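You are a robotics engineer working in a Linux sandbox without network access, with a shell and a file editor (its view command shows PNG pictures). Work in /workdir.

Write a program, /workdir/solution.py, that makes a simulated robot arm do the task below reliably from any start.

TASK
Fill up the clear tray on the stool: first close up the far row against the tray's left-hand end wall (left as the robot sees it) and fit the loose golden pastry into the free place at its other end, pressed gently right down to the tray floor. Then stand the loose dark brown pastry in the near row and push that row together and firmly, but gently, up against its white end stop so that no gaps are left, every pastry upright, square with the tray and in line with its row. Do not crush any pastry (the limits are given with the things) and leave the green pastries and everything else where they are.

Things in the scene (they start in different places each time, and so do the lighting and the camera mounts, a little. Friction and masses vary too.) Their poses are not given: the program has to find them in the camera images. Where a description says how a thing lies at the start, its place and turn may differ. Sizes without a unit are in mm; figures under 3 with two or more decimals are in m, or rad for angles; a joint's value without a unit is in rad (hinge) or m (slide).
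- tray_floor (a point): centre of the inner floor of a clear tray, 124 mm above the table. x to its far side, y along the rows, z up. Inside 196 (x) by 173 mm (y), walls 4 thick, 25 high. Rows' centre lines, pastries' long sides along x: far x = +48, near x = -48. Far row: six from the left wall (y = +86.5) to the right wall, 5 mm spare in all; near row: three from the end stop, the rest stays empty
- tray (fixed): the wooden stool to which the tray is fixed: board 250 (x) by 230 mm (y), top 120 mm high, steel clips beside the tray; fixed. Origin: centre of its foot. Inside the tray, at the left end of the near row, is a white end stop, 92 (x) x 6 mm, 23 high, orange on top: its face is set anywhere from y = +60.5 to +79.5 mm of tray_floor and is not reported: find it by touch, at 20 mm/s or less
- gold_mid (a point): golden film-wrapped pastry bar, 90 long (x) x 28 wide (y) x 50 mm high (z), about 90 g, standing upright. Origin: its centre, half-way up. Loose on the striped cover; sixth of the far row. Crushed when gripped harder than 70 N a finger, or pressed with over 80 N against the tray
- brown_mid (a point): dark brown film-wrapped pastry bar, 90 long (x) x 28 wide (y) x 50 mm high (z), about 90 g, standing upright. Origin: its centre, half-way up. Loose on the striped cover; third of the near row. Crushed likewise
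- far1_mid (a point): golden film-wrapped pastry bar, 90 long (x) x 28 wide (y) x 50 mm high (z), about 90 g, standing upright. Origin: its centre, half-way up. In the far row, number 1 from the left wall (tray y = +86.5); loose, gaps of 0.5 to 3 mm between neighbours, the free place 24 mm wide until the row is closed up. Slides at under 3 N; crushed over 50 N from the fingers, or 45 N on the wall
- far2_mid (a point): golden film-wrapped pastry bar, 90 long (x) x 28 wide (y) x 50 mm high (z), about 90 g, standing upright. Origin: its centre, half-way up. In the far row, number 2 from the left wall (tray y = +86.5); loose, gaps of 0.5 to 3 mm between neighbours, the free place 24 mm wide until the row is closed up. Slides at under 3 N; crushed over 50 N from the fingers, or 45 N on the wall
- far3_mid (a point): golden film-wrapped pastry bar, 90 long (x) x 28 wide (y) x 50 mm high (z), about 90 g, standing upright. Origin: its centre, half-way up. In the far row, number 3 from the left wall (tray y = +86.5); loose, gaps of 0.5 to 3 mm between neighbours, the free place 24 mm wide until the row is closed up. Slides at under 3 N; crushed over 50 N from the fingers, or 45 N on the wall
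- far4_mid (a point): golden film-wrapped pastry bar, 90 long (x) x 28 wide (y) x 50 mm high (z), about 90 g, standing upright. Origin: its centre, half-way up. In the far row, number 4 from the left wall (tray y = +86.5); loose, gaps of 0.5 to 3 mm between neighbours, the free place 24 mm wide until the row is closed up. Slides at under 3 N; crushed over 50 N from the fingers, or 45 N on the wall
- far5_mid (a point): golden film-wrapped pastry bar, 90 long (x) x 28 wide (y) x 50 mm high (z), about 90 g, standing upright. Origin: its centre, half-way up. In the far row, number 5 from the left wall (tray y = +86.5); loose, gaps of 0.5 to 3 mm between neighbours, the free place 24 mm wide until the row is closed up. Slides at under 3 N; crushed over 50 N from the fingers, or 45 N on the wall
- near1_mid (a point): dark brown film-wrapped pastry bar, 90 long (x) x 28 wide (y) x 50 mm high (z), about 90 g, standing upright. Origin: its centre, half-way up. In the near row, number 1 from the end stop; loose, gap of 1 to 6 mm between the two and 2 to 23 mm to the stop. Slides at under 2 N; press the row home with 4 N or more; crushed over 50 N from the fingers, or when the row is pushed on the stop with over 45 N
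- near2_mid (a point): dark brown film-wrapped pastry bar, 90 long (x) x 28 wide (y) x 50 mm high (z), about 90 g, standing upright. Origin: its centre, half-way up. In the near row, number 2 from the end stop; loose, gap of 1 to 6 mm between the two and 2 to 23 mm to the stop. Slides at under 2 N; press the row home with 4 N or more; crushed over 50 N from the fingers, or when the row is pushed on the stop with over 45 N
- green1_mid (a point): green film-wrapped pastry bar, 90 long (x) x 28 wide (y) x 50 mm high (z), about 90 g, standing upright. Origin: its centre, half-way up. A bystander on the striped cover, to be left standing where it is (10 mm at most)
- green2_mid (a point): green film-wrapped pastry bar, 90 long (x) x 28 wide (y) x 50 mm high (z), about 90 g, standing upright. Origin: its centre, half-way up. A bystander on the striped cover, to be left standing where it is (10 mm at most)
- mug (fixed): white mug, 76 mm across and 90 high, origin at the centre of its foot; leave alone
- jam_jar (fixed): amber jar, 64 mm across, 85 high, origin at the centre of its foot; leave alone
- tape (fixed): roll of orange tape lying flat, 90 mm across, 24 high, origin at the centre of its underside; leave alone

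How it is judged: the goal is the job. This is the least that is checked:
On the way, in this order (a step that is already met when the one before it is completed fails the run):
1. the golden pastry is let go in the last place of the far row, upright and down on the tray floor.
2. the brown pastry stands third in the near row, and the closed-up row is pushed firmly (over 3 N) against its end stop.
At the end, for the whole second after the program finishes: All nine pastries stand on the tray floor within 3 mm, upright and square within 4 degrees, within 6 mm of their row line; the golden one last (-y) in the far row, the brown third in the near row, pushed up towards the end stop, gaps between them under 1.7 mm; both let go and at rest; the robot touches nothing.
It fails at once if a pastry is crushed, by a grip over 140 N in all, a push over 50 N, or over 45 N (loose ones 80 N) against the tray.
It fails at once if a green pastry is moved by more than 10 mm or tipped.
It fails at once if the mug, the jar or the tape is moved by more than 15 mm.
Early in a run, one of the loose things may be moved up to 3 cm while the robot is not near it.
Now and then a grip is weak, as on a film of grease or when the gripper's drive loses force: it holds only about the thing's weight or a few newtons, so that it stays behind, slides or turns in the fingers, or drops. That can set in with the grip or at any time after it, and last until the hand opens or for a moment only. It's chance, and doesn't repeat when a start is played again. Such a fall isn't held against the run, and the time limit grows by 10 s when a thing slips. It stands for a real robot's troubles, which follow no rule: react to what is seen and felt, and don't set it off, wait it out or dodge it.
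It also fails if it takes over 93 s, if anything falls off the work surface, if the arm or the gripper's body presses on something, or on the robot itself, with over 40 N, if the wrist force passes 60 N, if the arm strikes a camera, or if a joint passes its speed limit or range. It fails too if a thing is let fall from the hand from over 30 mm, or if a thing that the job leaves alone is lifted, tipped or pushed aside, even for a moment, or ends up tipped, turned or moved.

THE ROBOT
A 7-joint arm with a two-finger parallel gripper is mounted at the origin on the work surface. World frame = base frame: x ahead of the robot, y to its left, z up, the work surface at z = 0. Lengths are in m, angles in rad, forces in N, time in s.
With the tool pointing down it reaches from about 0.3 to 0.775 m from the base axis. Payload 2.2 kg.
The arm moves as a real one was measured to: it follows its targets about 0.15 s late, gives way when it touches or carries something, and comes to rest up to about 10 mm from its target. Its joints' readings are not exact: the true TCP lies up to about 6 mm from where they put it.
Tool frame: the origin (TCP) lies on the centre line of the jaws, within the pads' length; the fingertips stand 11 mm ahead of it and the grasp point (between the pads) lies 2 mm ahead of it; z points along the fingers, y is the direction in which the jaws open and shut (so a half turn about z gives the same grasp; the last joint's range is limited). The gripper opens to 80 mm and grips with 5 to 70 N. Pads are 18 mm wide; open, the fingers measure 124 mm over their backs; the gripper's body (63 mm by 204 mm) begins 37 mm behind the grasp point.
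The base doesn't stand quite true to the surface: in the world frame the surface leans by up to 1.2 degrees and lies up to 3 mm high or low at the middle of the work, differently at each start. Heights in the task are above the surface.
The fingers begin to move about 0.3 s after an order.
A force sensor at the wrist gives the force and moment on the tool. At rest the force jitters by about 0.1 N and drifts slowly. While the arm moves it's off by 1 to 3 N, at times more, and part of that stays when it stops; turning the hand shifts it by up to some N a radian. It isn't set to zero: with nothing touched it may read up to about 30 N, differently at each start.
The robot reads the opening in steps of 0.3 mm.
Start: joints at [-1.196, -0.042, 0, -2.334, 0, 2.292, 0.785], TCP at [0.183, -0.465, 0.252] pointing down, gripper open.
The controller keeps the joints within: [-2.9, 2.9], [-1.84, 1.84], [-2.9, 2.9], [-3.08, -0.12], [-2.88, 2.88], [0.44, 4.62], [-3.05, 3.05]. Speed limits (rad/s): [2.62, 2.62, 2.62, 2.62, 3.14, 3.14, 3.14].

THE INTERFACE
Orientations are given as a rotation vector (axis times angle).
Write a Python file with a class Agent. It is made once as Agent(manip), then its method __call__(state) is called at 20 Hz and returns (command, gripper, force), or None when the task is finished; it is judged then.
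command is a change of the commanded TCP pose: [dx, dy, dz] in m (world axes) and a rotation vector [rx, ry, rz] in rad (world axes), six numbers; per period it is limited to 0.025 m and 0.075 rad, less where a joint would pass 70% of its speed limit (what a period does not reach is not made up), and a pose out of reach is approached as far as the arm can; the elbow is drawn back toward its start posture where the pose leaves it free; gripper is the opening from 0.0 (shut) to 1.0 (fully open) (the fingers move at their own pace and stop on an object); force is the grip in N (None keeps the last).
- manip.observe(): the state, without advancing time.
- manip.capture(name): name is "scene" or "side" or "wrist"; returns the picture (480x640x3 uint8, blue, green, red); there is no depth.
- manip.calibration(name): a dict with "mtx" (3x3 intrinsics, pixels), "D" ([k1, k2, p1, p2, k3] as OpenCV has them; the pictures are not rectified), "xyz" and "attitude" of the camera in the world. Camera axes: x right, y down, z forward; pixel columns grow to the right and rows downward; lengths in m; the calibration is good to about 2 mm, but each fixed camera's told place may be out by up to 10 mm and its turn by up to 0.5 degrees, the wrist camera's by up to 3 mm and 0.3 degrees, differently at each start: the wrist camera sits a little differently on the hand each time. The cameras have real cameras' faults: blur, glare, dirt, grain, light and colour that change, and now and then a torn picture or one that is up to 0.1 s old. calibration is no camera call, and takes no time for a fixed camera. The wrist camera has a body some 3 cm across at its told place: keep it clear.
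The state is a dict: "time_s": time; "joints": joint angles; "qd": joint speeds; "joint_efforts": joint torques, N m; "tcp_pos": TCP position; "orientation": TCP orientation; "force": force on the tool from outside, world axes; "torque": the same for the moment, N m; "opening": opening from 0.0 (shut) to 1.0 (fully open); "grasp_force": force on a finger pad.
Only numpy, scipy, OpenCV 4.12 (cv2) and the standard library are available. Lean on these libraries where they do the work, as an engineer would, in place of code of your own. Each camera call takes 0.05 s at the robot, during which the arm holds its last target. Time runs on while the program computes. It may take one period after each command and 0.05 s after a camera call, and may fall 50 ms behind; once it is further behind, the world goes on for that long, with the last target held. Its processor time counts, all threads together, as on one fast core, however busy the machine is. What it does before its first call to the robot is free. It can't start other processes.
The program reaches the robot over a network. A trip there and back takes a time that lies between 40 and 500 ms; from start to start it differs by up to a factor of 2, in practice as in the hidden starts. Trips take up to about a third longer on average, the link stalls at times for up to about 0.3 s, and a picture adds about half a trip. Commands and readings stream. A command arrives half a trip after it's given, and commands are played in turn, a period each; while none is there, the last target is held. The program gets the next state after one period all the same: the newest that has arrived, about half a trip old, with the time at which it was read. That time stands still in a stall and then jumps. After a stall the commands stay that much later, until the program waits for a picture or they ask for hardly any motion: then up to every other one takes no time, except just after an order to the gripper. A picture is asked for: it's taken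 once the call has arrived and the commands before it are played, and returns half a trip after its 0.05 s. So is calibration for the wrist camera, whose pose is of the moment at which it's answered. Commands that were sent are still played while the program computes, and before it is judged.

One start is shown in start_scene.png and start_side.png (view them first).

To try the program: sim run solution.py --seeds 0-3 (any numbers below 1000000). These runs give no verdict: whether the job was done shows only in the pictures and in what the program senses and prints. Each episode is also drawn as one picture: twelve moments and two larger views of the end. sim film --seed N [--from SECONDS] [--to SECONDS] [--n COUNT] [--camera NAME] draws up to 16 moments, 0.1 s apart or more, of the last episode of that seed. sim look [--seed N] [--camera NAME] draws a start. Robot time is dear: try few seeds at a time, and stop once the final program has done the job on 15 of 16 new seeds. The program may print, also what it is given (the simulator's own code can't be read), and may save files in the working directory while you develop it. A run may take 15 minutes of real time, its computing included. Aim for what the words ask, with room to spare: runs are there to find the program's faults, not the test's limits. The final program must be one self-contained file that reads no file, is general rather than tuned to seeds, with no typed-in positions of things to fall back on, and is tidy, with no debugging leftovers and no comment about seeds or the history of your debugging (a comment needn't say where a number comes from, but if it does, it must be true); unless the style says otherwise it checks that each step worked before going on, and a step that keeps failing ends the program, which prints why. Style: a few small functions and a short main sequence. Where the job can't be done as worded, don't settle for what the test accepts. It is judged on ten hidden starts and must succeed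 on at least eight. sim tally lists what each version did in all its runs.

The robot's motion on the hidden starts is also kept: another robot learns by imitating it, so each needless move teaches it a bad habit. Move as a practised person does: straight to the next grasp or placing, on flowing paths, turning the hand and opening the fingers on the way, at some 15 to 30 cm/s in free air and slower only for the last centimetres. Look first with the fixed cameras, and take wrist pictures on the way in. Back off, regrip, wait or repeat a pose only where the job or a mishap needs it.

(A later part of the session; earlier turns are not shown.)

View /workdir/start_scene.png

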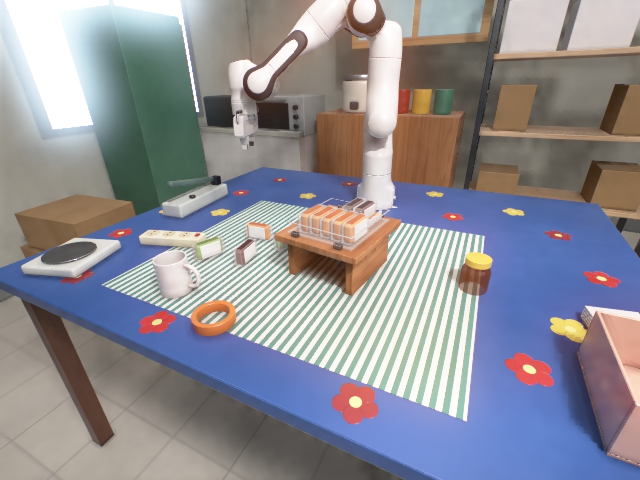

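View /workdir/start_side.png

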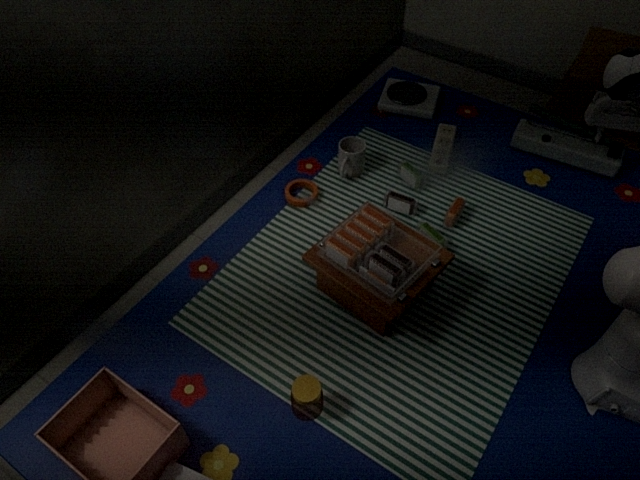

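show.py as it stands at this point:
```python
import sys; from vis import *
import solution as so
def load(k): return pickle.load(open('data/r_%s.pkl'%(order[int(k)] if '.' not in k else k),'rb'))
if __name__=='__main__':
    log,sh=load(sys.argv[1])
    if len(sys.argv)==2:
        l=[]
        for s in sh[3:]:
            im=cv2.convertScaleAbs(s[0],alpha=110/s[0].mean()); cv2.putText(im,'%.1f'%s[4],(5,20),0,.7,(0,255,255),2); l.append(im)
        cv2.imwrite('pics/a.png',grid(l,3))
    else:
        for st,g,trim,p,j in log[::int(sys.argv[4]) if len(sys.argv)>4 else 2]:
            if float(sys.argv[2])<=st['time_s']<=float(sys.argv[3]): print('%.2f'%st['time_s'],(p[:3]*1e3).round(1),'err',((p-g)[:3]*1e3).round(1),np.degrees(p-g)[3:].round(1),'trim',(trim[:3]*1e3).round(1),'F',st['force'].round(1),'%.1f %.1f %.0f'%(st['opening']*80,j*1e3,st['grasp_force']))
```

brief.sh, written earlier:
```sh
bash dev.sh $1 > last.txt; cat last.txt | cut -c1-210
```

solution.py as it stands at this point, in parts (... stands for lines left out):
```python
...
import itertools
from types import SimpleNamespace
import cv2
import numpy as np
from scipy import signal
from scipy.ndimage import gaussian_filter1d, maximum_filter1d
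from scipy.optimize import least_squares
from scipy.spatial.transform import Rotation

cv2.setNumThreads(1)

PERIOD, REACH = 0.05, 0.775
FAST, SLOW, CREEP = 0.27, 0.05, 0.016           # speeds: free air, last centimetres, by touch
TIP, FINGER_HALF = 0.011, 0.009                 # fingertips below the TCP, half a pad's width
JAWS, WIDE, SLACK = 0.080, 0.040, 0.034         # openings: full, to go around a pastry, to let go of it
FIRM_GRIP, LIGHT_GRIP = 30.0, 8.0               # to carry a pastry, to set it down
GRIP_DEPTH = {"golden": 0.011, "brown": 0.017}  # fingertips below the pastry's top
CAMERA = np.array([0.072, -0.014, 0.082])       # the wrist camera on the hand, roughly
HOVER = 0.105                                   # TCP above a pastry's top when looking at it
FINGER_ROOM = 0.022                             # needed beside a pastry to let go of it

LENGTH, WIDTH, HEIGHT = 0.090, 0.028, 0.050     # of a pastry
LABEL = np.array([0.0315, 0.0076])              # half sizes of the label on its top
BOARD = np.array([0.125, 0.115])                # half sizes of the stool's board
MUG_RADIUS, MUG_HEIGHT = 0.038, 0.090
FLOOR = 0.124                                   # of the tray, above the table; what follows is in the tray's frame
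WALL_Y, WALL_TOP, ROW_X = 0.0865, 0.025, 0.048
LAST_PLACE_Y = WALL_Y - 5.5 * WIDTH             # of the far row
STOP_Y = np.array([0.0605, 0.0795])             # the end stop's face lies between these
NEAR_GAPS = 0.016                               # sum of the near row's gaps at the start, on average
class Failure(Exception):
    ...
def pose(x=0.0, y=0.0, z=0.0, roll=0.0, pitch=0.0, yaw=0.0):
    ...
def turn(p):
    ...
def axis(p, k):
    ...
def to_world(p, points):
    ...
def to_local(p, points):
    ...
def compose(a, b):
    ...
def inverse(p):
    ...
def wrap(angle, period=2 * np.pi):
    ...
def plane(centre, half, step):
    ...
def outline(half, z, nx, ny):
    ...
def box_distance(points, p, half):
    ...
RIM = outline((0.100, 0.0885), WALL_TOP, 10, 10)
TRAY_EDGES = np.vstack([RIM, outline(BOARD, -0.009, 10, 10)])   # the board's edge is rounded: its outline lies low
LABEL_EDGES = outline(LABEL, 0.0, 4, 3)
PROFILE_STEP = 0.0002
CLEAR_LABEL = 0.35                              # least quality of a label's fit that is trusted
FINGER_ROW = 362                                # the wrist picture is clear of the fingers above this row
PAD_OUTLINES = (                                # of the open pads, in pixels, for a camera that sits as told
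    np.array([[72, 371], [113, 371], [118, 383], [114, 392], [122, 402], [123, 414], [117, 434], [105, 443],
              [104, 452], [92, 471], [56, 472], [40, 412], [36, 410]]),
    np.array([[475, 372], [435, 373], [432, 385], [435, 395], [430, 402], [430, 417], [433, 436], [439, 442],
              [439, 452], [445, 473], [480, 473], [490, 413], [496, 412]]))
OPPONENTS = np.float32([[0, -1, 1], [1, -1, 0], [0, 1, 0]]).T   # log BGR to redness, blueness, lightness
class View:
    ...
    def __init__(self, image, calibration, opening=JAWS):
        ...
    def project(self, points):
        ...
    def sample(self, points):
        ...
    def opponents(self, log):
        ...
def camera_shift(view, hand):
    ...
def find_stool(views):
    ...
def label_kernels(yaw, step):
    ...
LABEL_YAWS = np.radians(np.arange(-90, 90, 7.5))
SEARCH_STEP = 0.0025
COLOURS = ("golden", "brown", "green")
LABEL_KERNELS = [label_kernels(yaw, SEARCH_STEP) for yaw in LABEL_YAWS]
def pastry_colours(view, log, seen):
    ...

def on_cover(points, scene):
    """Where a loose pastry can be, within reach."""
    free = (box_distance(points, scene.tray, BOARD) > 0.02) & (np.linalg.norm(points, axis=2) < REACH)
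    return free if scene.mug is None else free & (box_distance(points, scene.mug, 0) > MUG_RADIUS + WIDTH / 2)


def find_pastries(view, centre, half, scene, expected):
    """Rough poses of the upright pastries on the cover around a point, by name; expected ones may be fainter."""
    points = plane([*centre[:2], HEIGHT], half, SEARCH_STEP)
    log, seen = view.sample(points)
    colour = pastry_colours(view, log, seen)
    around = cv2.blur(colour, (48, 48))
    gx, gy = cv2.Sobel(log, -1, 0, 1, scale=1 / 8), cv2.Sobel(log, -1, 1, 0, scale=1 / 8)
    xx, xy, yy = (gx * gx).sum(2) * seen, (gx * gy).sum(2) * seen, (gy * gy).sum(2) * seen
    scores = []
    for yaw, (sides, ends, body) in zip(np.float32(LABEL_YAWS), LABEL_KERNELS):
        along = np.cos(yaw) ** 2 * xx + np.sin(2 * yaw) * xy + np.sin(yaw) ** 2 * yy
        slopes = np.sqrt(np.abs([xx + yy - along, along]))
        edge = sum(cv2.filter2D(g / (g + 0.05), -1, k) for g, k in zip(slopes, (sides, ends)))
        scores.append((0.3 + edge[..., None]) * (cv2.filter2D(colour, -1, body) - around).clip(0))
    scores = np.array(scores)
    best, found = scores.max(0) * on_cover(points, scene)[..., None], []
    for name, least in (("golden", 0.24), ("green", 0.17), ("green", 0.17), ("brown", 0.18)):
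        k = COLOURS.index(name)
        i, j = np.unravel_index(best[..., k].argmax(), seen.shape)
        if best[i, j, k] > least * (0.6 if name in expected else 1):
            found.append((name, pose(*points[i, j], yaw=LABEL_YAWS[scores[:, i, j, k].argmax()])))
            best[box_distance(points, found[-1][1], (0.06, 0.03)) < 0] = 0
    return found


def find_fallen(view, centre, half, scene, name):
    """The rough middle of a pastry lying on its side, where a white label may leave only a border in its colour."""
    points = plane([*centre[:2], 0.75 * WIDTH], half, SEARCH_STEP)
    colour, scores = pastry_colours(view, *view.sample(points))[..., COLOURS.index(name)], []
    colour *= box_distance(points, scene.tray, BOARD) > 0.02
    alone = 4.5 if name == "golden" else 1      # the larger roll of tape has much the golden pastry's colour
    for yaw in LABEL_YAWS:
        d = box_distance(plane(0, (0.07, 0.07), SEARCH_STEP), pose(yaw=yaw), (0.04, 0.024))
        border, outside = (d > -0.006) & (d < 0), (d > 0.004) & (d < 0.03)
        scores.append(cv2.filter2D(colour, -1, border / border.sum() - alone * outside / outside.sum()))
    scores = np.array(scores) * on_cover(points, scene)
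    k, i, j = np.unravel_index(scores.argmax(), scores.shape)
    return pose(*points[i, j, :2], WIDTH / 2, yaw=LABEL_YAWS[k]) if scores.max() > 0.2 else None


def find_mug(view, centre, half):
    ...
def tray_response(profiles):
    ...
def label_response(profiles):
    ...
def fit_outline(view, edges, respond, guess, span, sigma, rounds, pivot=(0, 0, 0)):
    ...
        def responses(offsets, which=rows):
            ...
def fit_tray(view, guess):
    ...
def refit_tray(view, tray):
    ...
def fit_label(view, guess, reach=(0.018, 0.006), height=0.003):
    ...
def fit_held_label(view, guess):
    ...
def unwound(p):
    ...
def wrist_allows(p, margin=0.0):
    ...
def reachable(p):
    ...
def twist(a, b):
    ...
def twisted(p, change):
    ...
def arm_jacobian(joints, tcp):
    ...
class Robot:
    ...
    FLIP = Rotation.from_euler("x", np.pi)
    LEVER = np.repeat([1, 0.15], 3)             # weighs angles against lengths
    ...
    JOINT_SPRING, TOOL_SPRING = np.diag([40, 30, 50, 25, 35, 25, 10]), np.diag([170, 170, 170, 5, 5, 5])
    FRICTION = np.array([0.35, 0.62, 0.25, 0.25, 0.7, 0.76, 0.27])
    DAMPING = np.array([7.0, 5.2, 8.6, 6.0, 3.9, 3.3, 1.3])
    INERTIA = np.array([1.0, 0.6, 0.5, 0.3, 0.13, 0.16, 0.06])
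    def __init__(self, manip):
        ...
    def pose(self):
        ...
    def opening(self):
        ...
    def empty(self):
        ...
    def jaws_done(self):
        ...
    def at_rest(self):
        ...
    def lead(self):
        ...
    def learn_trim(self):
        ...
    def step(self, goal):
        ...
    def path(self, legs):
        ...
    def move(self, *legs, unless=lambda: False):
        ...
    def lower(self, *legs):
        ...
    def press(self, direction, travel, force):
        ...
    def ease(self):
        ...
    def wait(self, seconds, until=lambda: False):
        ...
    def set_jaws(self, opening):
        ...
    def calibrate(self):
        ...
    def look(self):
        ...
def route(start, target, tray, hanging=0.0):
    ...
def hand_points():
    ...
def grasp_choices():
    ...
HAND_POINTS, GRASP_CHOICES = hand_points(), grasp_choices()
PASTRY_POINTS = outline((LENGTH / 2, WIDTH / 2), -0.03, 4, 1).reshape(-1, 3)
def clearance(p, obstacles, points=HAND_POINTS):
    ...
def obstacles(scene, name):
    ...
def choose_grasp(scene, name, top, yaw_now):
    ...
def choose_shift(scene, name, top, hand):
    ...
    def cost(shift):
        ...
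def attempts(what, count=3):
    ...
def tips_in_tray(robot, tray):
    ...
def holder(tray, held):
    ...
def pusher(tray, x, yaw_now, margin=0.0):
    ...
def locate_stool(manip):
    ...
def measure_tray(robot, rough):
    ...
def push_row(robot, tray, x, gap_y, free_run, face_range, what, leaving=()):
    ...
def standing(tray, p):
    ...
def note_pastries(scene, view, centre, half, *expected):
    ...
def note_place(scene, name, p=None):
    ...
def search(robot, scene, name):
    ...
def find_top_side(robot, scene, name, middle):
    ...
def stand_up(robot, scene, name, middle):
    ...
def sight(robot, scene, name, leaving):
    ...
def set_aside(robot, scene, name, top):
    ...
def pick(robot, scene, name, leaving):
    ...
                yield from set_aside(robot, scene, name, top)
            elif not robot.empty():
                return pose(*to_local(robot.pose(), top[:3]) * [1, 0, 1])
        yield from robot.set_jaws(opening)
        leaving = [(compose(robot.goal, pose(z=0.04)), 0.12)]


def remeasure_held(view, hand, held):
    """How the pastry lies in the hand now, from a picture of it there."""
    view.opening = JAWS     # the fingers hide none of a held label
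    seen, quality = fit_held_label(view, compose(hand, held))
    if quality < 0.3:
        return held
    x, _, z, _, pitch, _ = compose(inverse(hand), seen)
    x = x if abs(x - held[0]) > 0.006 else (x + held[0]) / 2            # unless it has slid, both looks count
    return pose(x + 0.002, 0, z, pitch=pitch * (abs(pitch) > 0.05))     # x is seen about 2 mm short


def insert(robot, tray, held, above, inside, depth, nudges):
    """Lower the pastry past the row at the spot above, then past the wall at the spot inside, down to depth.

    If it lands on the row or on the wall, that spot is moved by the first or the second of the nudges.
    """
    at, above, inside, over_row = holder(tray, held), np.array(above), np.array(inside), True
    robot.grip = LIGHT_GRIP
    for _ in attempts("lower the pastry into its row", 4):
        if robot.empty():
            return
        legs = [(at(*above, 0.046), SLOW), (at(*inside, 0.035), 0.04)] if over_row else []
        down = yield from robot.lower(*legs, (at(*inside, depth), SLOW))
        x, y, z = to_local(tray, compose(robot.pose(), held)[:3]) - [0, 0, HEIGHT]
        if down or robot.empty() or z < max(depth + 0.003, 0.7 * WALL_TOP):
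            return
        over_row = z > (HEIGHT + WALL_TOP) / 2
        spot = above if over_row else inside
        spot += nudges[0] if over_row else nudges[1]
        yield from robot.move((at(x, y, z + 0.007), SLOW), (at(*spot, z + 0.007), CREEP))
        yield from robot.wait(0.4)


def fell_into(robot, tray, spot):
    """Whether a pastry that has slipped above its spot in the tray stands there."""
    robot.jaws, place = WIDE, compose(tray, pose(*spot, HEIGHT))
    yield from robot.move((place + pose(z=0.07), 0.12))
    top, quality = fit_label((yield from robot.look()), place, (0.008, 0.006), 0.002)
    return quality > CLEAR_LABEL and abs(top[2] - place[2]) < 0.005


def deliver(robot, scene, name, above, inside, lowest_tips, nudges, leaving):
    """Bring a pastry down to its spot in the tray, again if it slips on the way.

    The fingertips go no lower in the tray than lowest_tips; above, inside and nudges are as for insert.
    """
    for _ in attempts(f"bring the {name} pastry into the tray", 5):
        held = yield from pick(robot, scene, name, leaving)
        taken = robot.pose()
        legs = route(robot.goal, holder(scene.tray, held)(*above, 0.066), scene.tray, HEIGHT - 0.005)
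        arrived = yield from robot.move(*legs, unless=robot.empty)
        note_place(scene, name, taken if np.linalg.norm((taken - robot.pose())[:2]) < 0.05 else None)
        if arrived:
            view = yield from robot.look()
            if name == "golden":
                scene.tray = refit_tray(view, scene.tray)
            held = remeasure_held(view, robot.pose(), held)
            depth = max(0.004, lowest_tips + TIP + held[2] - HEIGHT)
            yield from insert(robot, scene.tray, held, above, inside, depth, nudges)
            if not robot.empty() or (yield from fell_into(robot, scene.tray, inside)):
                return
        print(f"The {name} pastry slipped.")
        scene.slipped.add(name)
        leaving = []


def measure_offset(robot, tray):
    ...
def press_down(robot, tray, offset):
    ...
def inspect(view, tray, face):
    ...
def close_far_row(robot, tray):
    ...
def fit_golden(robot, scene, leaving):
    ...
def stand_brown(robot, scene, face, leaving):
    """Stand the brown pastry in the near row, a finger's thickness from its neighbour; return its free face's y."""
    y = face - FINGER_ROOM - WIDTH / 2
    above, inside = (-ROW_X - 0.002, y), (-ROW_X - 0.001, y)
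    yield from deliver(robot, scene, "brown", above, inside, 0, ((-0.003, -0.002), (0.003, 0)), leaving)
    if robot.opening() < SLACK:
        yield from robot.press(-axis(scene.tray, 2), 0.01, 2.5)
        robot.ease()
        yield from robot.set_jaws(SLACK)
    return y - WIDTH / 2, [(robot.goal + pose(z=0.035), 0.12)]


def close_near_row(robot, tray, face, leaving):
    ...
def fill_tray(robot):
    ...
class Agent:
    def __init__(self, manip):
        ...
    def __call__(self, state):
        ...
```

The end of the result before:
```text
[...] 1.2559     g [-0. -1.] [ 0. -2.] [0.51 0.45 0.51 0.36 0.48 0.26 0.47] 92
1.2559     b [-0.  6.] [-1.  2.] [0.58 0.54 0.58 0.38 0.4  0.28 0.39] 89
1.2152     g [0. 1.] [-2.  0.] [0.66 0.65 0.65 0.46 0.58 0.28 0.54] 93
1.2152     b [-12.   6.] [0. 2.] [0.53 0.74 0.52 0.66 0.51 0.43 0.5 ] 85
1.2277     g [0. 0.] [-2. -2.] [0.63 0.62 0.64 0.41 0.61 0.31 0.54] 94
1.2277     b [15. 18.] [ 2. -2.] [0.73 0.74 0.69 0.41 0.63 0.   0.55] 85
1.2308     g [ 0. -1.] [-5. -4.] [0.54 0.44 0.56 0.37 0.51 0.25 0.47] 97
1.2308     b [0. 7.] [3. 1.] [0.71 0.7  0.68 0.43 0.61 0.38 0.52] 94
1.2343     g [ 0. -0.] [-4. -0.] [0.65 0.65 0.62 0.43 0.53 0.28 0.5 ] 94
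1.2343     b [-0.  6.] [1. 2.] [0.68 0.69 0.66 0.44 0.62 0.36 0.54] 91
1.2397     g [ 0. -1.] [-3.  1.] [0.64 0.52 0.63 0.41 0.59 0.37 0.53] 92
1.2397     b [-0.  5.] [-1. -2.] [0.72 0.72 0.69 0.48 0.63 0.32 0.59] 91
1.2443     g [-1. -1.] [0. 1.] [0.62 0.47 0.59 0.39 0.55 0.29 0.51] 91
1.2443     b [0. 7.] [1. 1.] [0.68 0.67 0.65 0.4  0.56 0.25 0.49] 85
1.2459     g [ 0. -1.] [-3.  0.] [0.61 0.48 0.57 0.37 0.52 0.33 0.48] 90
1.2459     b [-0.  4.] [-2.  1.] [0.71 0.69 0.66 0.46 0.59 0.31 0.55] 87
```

```bash
cd /workdir && ls v*.py; grep -n -i "light_grip\|\.grip\b" v[1-8].py | cut -c1-190 | head -40
```

```text
v1.py
v10.py
v11.py
v12.py
v8.py
v9.py
vis.py
```

```bash
cd /workdir && grep -n -i "grip" v8.py | cut -c1-170 | head -20; python3 - <<'E'
s=open('solution.py').read()
def rep(a,b):
    global s
    assert s.count(a)==1,a
    s=s.replace(a,b)
rep('''    If it lands on the row or on the wall, that spot is moved by the first or the second of the nudges.
    """
    at, above, inside, over_row = holder(tray, held), np.array(above), np.array(inside), True
    robot.grip = LIGHT_GRIP
    for _ in attempts("lower the pastry into its row", 4):
        if robot.empty():
            return
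''','''    If it lands on the row or on the wall, that spot is moved by the first or the second of the nudges.
    Returns False if it is still held and will not go in.
    """
    at, above, inside, over_row = holder(tray, held), np.array(above), np.array(inside), True
    for _ in range(3):
        if robot.empty():
            return True
''')
rep('''0.7 * WALL_TOP):
            return
''','''0.7 * WALL_TOP):
            return True
''')
rep('''        yield from robot.wait(0.4)

''','''        yield from robot.wait(0.4)
    return robot.empty()


def put_back(robot, scene, name, hand):
    """Stand a pastry that has turned in the fingers on the cover again, to grip it afresh."""
    legs = route(robot.goal, hand + pose(z=0.05), scene.tray, LENGTH - TIP)
    if (yield from robot.move(*legs, unless=robot.empty)):
        yield from robot.lower((hand, SLOW))
        yield from robot.set_jaws(WIDE)
        note_place(scene, name, hand)

''')
rep('''def remeasure_held(''','''def clear_of_board(tray, hand, held):
    """The nearest hand pose from which the held pastry can rise past the stool's overhanging board."""
    points = to_world(compose(hand, held), PASTRY_POINTS)
    room = box_distance(points, tray, BOARD)
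    nearest = to_local(tray, points[room.argmin()])[:2]
    side = np.argmax(abs(nearest) - BOARD)
    return hand + pose(*axis(tray, side) * np.sign(nearest[side]) * max(0, 0.012 - room.min()))


def remeasure_held(''')
rep('''        taken = robot.pose()
        legs = route(robot.goal, holder(scene.tray, held)(*above, 0.066), scene.tray, HEIGHT - 0.005)
        arrived = yield from robot.move(*legs, unless=robot.empty)
''','''        taken = clear_of_board(scene.tray, robot.goal, held)
        legs = route(taken, holder(scene.tray, held)(*above, 0.066), scene.tray, HEIGHT - 0.005)
        arrived = yield from robot.move((taken + pose(z=0.015), 0.12), *legs, unless=robot.empty)
''')
rep('''            yield from insert(robot, scene.tray, held, above, inside, depth, nudges)
            if not robot.empty() or (yield from fell_into(robot, scene.tray, inside)):
                return
''','''            if not (yield from insert(robot, scene.tray, held, above, inside, depth, nudges)):
                yield from put_back(robot, scene, name, taken)
            elif not robot.empty() or (yield from fell_into(robot, scene.tray, inside)):
                return
''')
rep('''        print(f"The {name} pastry slipped.")
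        scene.slipped.add(name)
        leaving = []''','''        print(f"The {name} pastry slipped or would not go in.")
        scene.slipped.add(name)
        leaving = []''')
rep('''    if robot.opening() < SLACK:
''','''    if robot.opening() < SLACK:
        robot.grip = LIGHT_GRIP
''')
rep("# to carry a pastry, to set it down","# to carry a pastry, to let it settle on the floor")
open('solution.py','w').write(s)
E
awk 'length>120' solution.py
# forced test of put_back: disable the overhang avoidance once, and shift the put-back spot clear
cat > once.py <<'E'
_cob=clear_of_board; _pb=put_back; _n=[0]; _real=[None]
def clear_of_board(tray,hand,held):
    c=_cob(tray,hand,held); _real[0]=c; print('clear',(c-hand)[:3])
    if np.abs(c-hand).max()>.004 and not _n[0]: _n[0]=1; return hand
    return c
def put_back(robot,scene,name,hand):
    print('put back'); yield from _pb(robot,scene,name,_real[0]); print('done',robot.pose())
E
bash brief.sh 213; cat solution.py tail.py once.py > dev.py;  sim run dev.py --seeds 213 | sed 's/peaks (.*limit)/peaks/'; cp pics/$(ls -t pics | head -1) pics/b.png
```

View /workdir/pics/b.png

```text
28:GRIP_DEPTH = {"golden": 0.009, "brown": 0.014}  # fingertips below the pastry's top
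29:GRIP_FORCE = 30.0
381:        yield command, self.jaws / JAWS, GRIP_FORCE
439:        """Order an opening and wait until the fingers have reached it or grip something."""
516:            hand = unwound(compose(top, choice + pose(z=TIP - GRIP_DEPTH[name], yaw=half_turn)))
603:    """Go to a pastry, by the given legs first, and grip it; return its pose in the hand."""
604:    for attempt in attempts(f"grip the {name} pastry", 4):
seed 213: ran (45.12 s, 0.85 s of it while the program computed)
  peaks: {'wrist_N': 10.46, 'joint_speed': 0.4}
  printed:
    43.66 Seen at most 0.2 degrees askew and 2.2 mm out of line; widest near gap 0.7 mm.
    43.66 The tray is filled.
    43.66 key 1.2436_581
1 run
seed 213: ran (64.93 s, 1.02 s of it while the program computed)
  peaks: {'wrist_N': 10.62, 'joint_speed': 0.39}
  printed:
    15.17 clear [0. 0. 0.]
    29.52 clear [-0.0003 -0.0158 -0.    ]
    39.66 put back
    44.31 done [ 0.5529 -0.0614  0.0685  0.0047  0.0063 -1.7705]
    44.31 The brown pastry slipped or would not go in.
    48.58 clear [0. 0. 0.]
    63.41 Seen at most 1.7 degrees askew and 3.9 mm out of line; widest near gap 0.2 mm.
    63.41 The tray is filled.
    63.41 key 1.2436_581
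seed 213 drawn, picture: /workdir/pics/film_111_213.png
1 run
```

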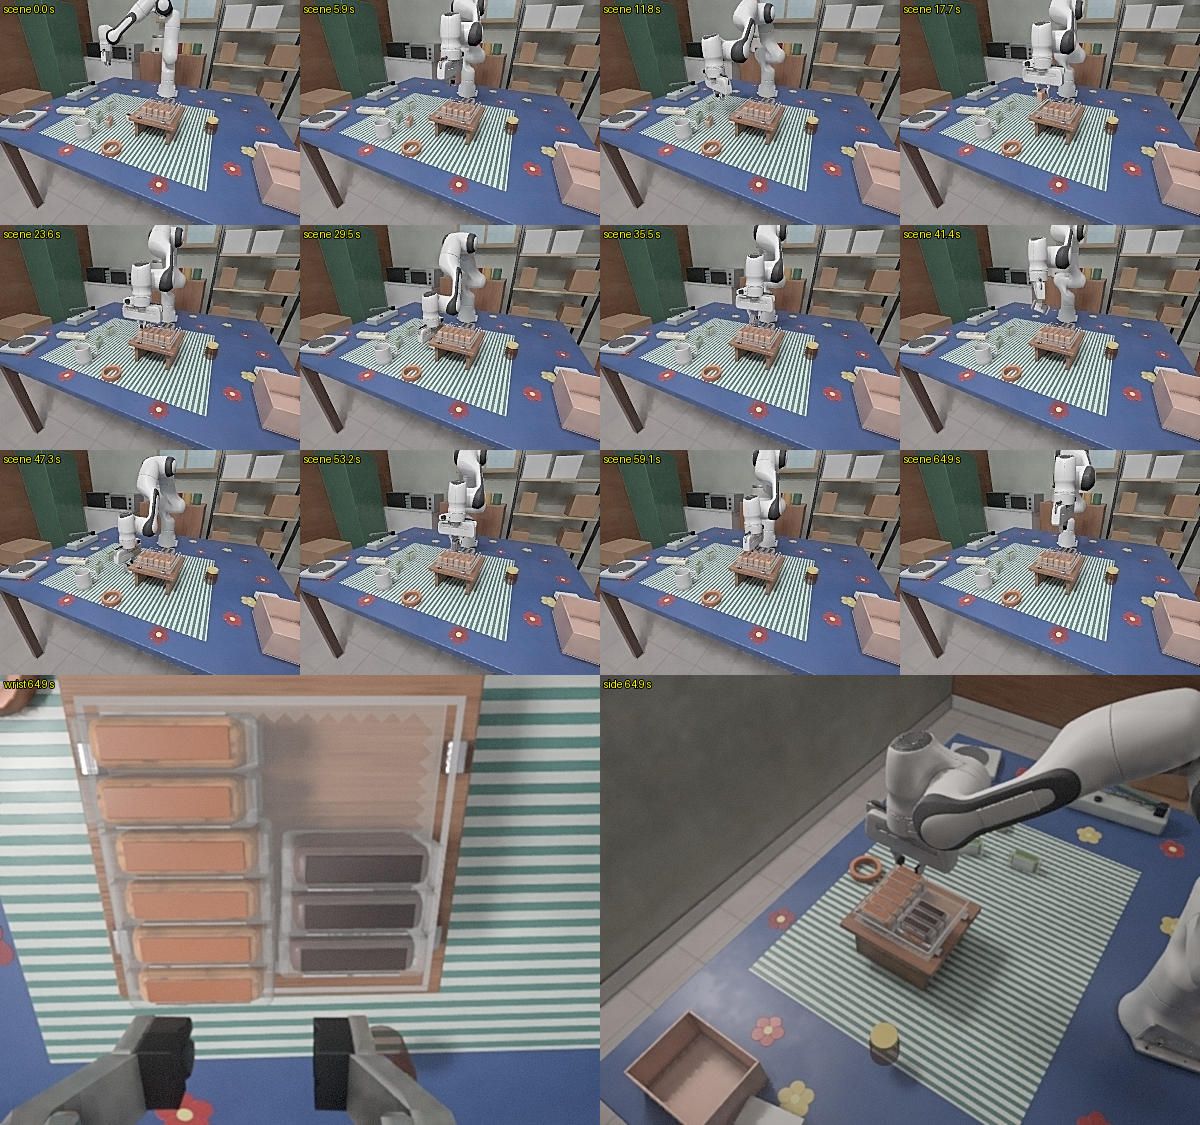

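```bash
cd /workdir && python3 - <<'E'
s=open('solution.py').read()
def rep(a,b):
    global s
    assert s.count(a)==1,a
    s=s.replace(a,b)
rep('hand + pose(z=0.05), scene.tray, LENGTH - TIP)','hand + pose(z=HOVER), scene.tray, LENGTH - TIP)')
rep('robot.lower((hand, SLOW))','robot.lower((hand + pose(z=0.04), 0.12), (hand, SLOW))')
open('solution.py','w').write(s)
E
cp solution.py v13.py; sim run solution.py --seeds 216-219 | sed 's/peaks (.*limit)/peaks/'
```

```text
seed 216: ran (47.78 s, 0.93 s of it while the program computed)
  peaks: {'wrist_N': 13.44, 'joint_speed': 0.31}
  printed:
    Seen at most 0.6 degrees askew and 1.4 mm out of line; widest near gap 0.1 mm.
    The tray is filled.
seed 217: ran (44.9 s, 0.8 s of it while the program computed)
  peaks: {'wrist_N': 10.3, 'joint_speed': 0.45}
  printed:
    Seen at most 1.2 degrees askew and 3.2 mm out of line; widest near gap 0.2 mm.
    The tray is filled.
seed 218: ran (42.68 s, 0.84 s of it while the program computed)
  peaks: {'wrist_N': 11.5, 'joint_speed': 0.3}
  printed:
    Seen at most 0.1 degrees askew and 2.6 mm out of line; widest near gap -0.0 mm.
    The tray is filled.
seed 219: ran (41.66 s, 0.82 s of it while the program computed)
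  peaks: {'wrist_N': 10.13, 'joint_speed': 0.48}
  printed:
    Seen at most 1.4 degrees askew and 1.8 mm out of line; widest near gap 0.3 mm.
    The tray is filled.
seed 216 drawn, picture: /workdir/pics/film_115_216.png
seed 217 drawn, picture: /workdir/pics/film_115_217.png
seed 218 drawn, picture: /workdir/pics/film_115_218.png
seed 219 drawn, picture: /workdir/pics/film_115_219.png
4 run
```

```bash
cd /workdir && sim run solution.py --seeds 220-223 | sed 's/peaks (.*limit)/peaks/'
```

```text
seed 220: ran (46.11 s, 0.81 s of it while the program computed)
  peaks: {'wrist_N': 10.66, 'joint_speed': 0.33}
  printed:
    Seen at most 0.9 degrees askew and 3.8 mm out of line; widest near gap 1.0 mm.
    The tray is filled.
seed 221: ran (42.4 s, 0.79 s of it while the program computed)
  peaks: {'wrist_N': 11.72, 'joint_speed': 0.5}
  printed:
    Seen at most 1.4 degrees askew and 2.8 mm out of line; widest near gap 0.4 mm.
    The tray is filled.
seed 222: ran (51.14 s, 1.04 s of it while the program computed)
  peaks: {'wrist_N': 9.83, 'joint_speed': 0.4}
  printed:
    Seen at most 0.5 degrees askew and 2.1 mm out of line; widest near gap 0.2 mm.
    The tray is filled.
seed 223: ran (61.09 s, 2.8 s of it while the program computed)
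  peaks: {'wrist_N': 10.96, 'joint_speed': 0.41}
  printed:
    Seen at most 1.0 degrees askew and 1.9 mm out of line; widest near gap 0.4 mm.
    The tray is filled.
seed 220 drawn, picture: /workdir/pics/film_119_220.png
seed 221 drawn, picture: /workdir/pics/film_119_221.png
seed 222 drawn, picture: /workdir/pics/film_119_222.png
seed 223 drawn, picture: /workdir/pics/film_119_223.png
4 run
```

View /workdir/pics/film_119_223.png

```bash
cd /workdir && sim film --seed 223 --from 12 --to 48 --n 16 --camera wrist; cp pics/$(ls -t pics | head -1) pics/b.png
```

View /workdir/pics/b.png

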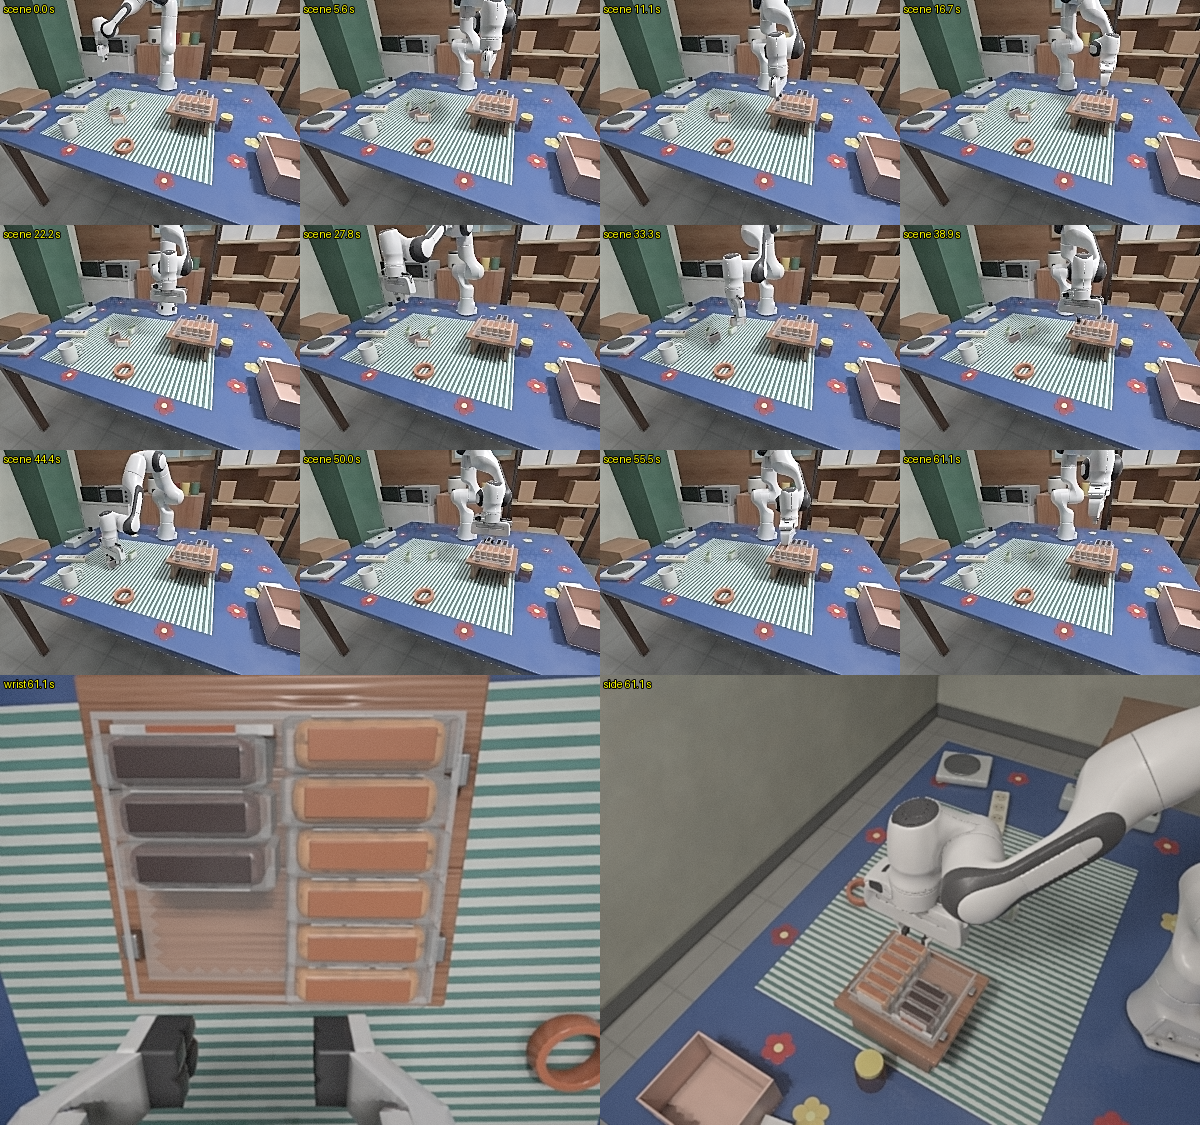

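```text
picture: /workdir/pics/part_12_223.png
```

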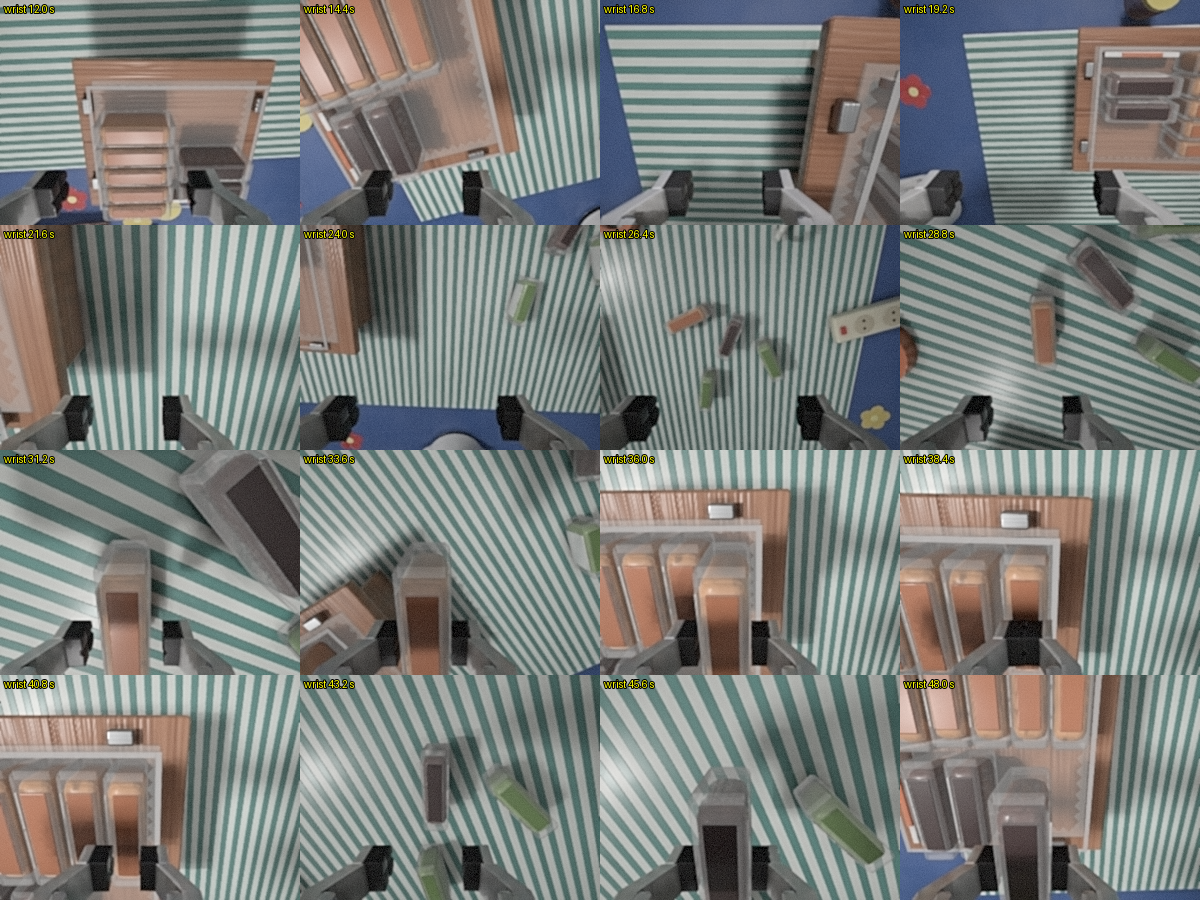

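```bash
cd /workdir && bash brief.sh 223; K=$(grep -o 'key .*' last.txt | cut -d' ' -f2); python3 show.py $K; python3 - $K <<'E'
from show import *; from solution import *
np.set_printoptions(precision=3,suppress=True)
log,sh=load(sys.argv[1]); V=[View(*s[:3]) for s in sh]; tray,q=fit_tray(V[4],find_stool(V[:2])); print(tray)
sc=SimpleNamespace(tray=tray,pastries=[],snags=[],slipped=set(),mug=find_mug(V[3],(0.6,-0.23),(.28,.26))); print(sc.mug)
print(find_pastries(V[3],(.53,-.23),(.25,.27),sc,('golden','brown')))
E
```

View /workdir/pics/a.png

```text
seed 223: ran (61.26 s, 2.85 s of it while the program computed)
  peaks: {'wrist_N': 10.96, 'joint_speed': 0.41}
  printed:
    59.79 Seen at most 0.6 degrees askew and 1.9 mm out of line; widest near gap 0.2 mm.
    59.79 The tray is filled.
    59.79 key 1.2373_371
1 run
[ 0.488  0.282  0.123 -0.002 -0.011 -0.043]
[ 0.804 -0.287  0.09   0.     0.     0.   ]
[('green', array([ 0.51 , -0.253,  0.05 ,  0.   ,  0.   ,  0.393])), ('green', array([ 0.445, -0.12 ,  0.05 ,  0.   ,  0.   , -0.131])), ('brown', array([ 0.56 , -0.17 ,  0.05 ,  0.   ,  0.   , -0.393]))]
```

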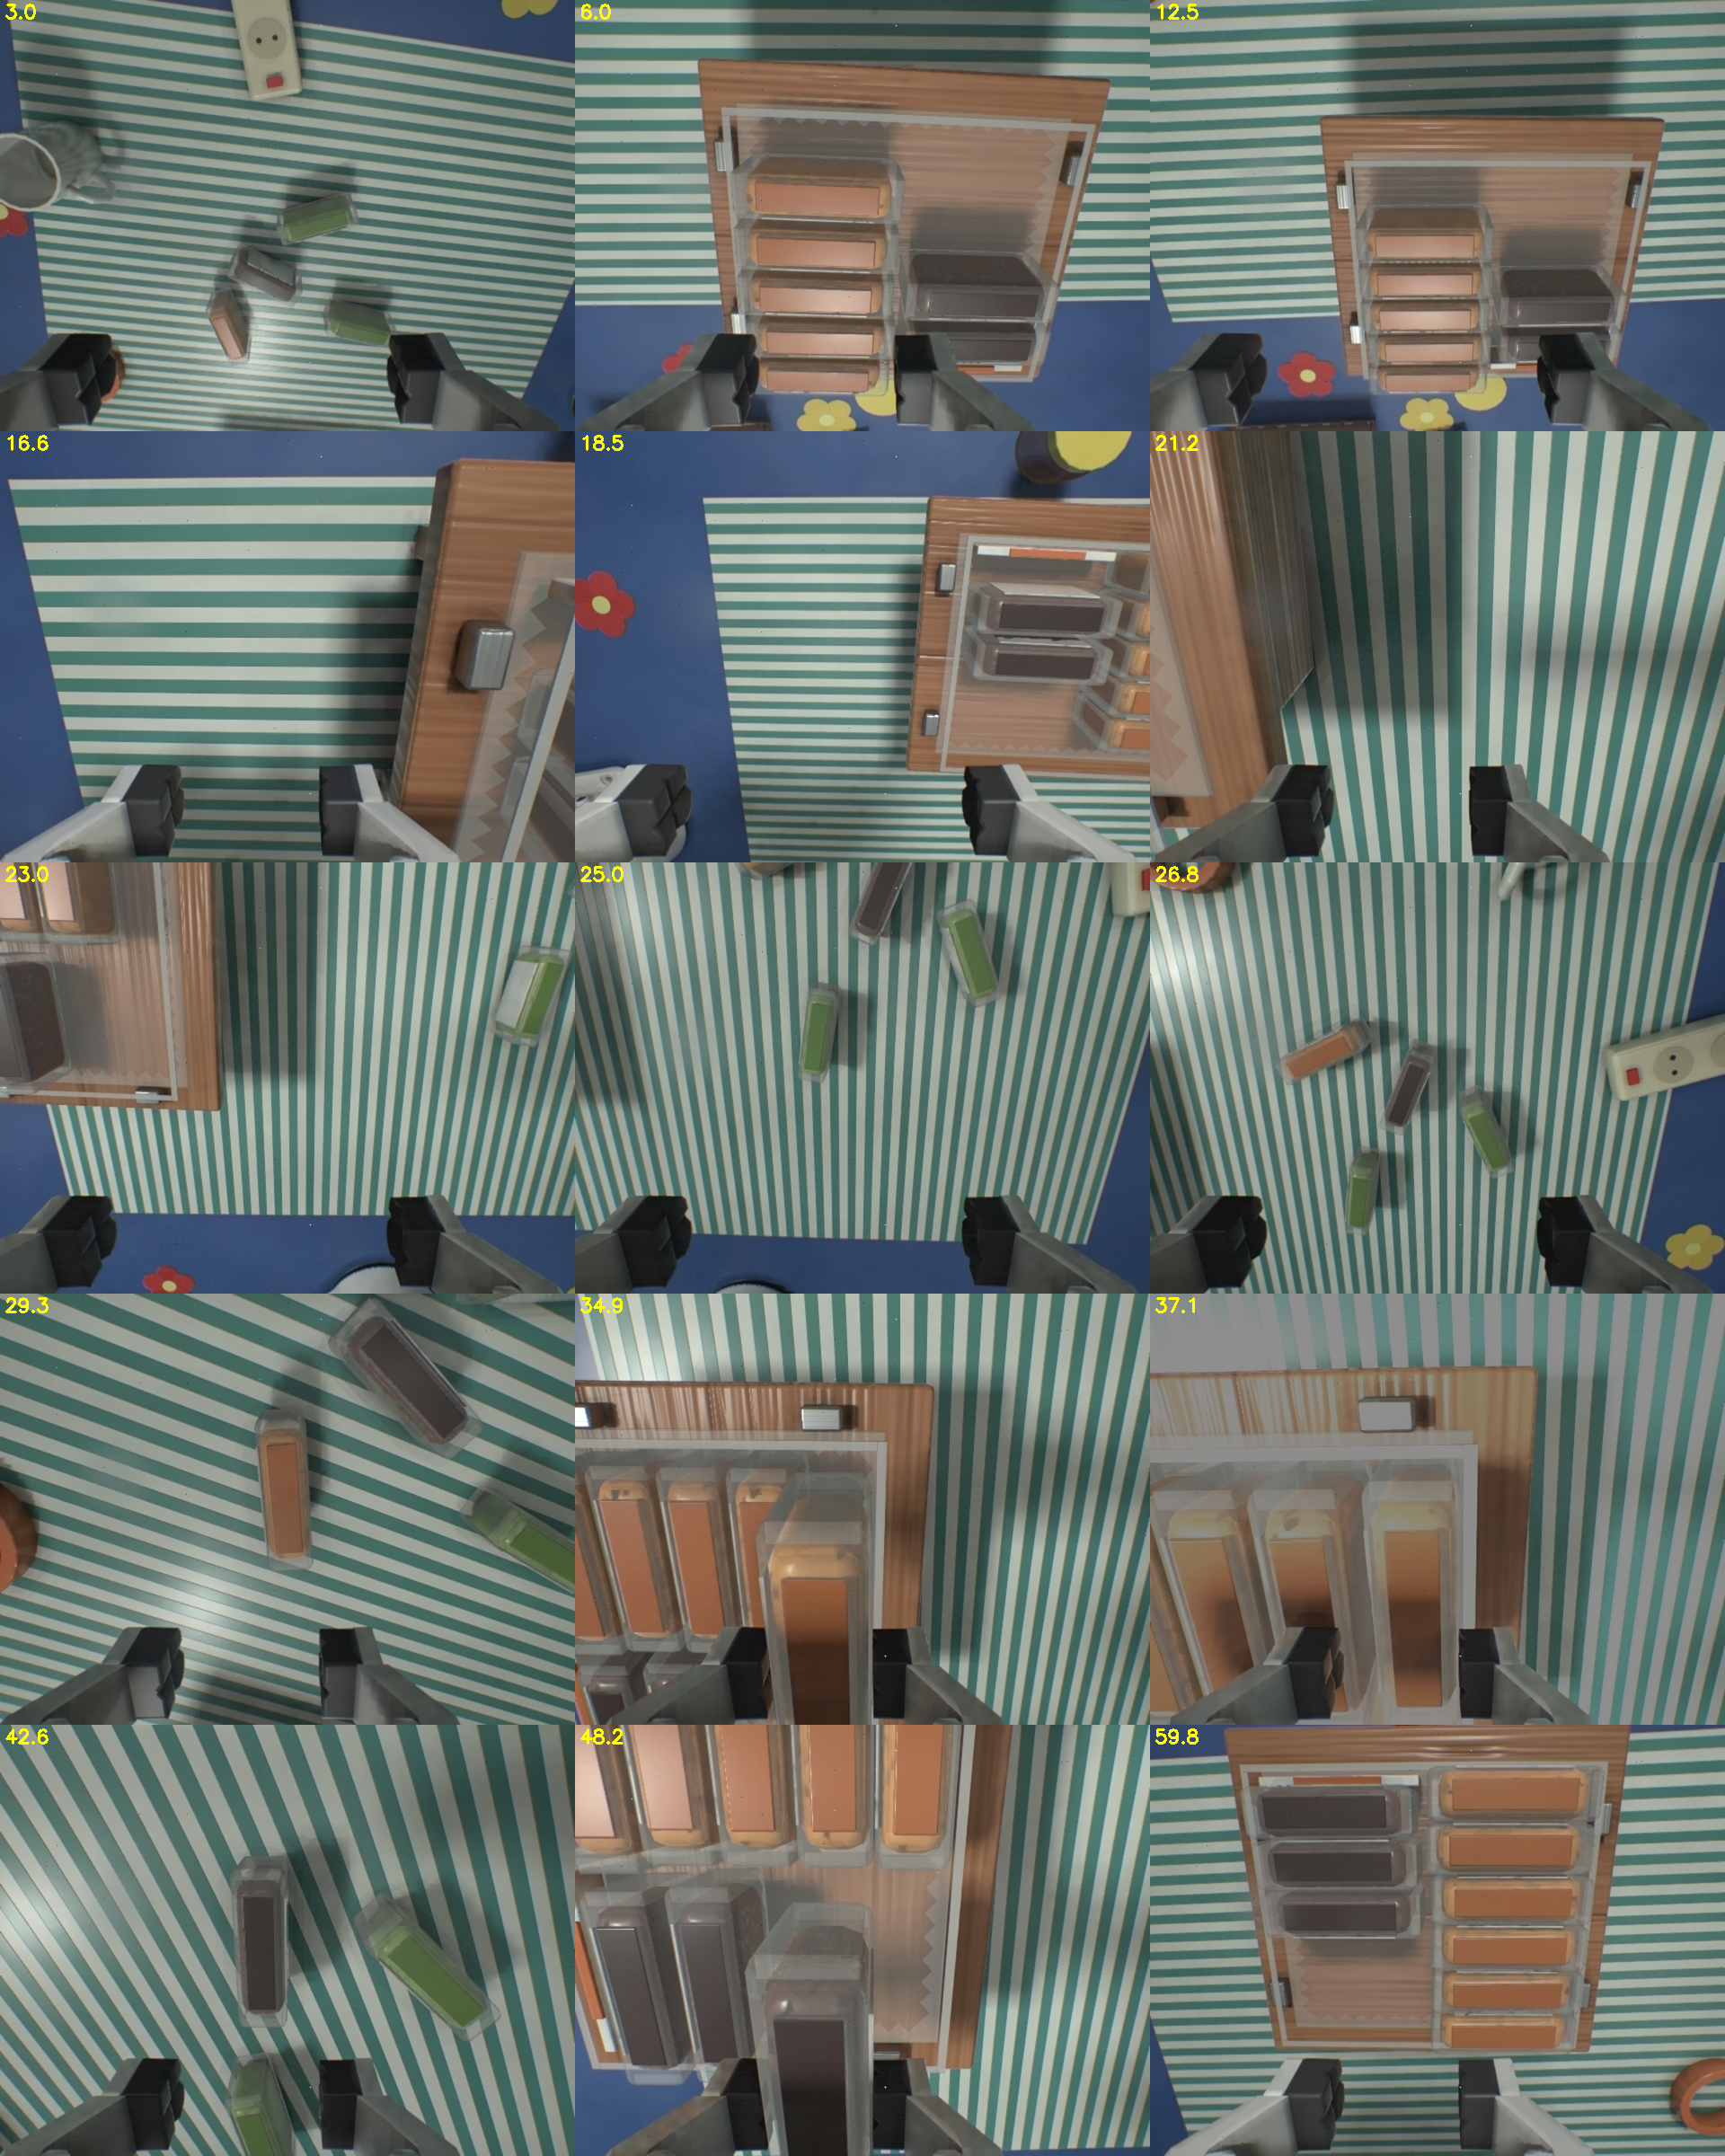

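```bash
cd /workdir && cat > t16.py <<'E'
from t7 import *
import inspect as I_, solution as so
src=open('solution.py').read(); a=src.index('def find_pastries'); b=src.index('def find_fallen')
code=src[a:b].replace('    for name, least in','    return points,best\n    for name, least in')
exec(code,so.__dict__)
for key in KEYS:
    log,sh=load(key); V=[View(*s[:3]) for s in sh[:5]]; tray,q=fit_tray(V[4],find_stool(V[:2]))
    sc=SimpleNamespace(tray=tray,mug=find_mug(V[3],(0.6,-0.23),(.28,.26)))
    P,B=so.find_pastries(V[3],(.53,-.23),(.25,.27),sc,()); g=B[...,0].copy(); o=[]
    for _ in range(2):
        i=np.unravel_index(g.argmax(),g.shape); o.append('%.3f (%.2f %.2f)'%(g[i],*P[i][:2])); g[np.linalg.norm(P-P[i],axis=2)<.06]=0
    print(key.ljust(11),*o)
    if key.startswith('1.2373'):
        c=V[3].opponents(V[3].sample(plane([.6,-.11,.05],(.02,.03),.005))[0]); print((c[0]*100).round(),(c[1]*100).round())
E
python3 t16.py
```

```text
1.2042      0.441 (0.37 -0.33) 0.104 (0.76 -0.09)
1.2051      0.499 (0.51 -0.26) 0.119 (0.76 -0.10)
1.2110      0.413 (0.42 -0.36) 0.093 (0.76 -0.13)
1.2152_611  0.276 (0.54 -0.24) 0.117 (0.77 -0.11)
1.2154_454  0.455 (0.41 -0.18) 0.141 (0.75 -0.14)
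1.2167      0.454 (0.43 -0.32) 0.129 (0.63 -0.02)
1.2170      0.506 (0.49 -0.20) 0.127 (0.76 -0.09)
1.2177_371  0.281 (0.36 -0.21) 0.167 (0.74 -0.11)
1.2179      0.218 (0.52 -0.12) 0.137 (0.76 -0.09)
1.2217      0.366 (0.44 -0.08) 0.119 (0.67 0.04)
1.2250      0.461 (0.55 -0.10) 0.161 (0.61 0.04)
1.2265      0.524 (0.51 -0.17) 0.150 (0.73 -0.11)
1.2277_697  0.417 (0.36 -0.24) 0.179 (0.74 -0.09)
1.2298      0.516 (0.58 -0.30) 0.162 (0.71 -0.09)
1.2299_487  0.417 (0.53 -0.16) 0.122 (0.54 0.04)
1.2308_701  0.213 (0.42 -0.11) 0.100 (0.73 -0.12)
1.2311      0.430 (0.66 -0.20) 0.194 (0.72 -0.04)
1.2343_524  0.493 (0.59 -0.24) 0.155 (0.52 0.02)
1.2373_371  0.131 (0.60 -0.10) 0.059 (0.74 -0.02)
[[ 8.  9. 16. 13. 11. 15. 18. 20. 21. 22. 23. 25. 29.]
 [ 8.  9. 15. 16. 18. 22. 22. 23. 24. 27. 30. 31. 32.]
 [10. 14. 19. 23. 24. 25. 25. 27. 30. 31. 32. 30. 29.]
 [18. 22. 24. 25. 27. 29. 31. 31. 32. 31. 30. 31. 31.]
 [23. 24. 26. 29. 31. 33. 33. 31. 31. 32. 32. 32. 32.]
 [26. 27. 29. 32. 34. 34. 34. 34. 34. 34. 34. 33. 28.]
 [25. 24. 29. 32. 36. 36. 36. 36. 36. 34. 27. 15. 12.]
 [24. 24. 26. 32. 36. 38. 37. 35. 27. 17. 10.  3. 10.]
 [17. 19. 22. 29. 33. 33. 26. 13.  8. 13.  9.  2. 10.]] [[ -0.   1.   0.   0.   2.   1.  -2.  -4.  -5.  -5.  -6.  -8. -10.]
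 [  1.   2.   1.   0.  -2.  -4.  -5.  -5.  -5.  -9. -11.  -9.  -7.]
 [  2.   2.  -2.  -5.  -6.  -6.  -6.  -7.  -9.  -9.  -7.  -3.  -1.]
 [ -1.  -4.  -6.  -6.  -7.  -8.  -9.  -9.  -6.  -2.  -2.  -2.  -3.]
 [ -4.  -5.  -6.  -8. -10. -10.  -7.  -3.  -3.  -4.  -4.  -4.  -5.]
 [ -6.  -6.  -8. -10.  -8.  -4.  -4.  -5.  -5.  -6.  -6.  -5.  -2.]
 [ -5.  -5.  -9. -10.  -8.  -5.  -5.  -6.  -7.  -6.  -3.   3.   4.]
 [ -4.  -5.  -7. -12. -12.  -6.  -7.  -6.  -1.   3.   2.   3.   3.]
 [ -0.  -2.  -3.  -9. -11.  -7.  -2.   2.   4.   1.  -0.   3.   3.]]
1.2397_628  0.410 (0.52 -0.05) 0.167 (0.73 -0.08)
1.2421      0.484 (0.53 -0.28) 0.164 (0.72 -0.09)
1.2436_581  0.425 (0.63 -0.16) 0.108 (0.77 -0.09)
1.2443_620  0.224 (0.49 -0.03) 0.047 (0.46 -0.40)
1.2445      0.462 (0.67 -0.21) 0.151 (0.71 -0.09)
1.2455_453  0.323 (0.54 -0.04) 0.176 (0.72 -0.05)
1.2459_518  0.511 (0.55 -0.29) 0.106 (0.48 0.01)
1.2461      0.480 (0.50 -0.21) 0.041 (0.35 -0.50)
1.2499      0.459 (0.52 -0.20) 0.181 (0.72 -0.09)
1.2559      0.326 (0.44 -0.24) 0.135 (0.74 -0.13)
```

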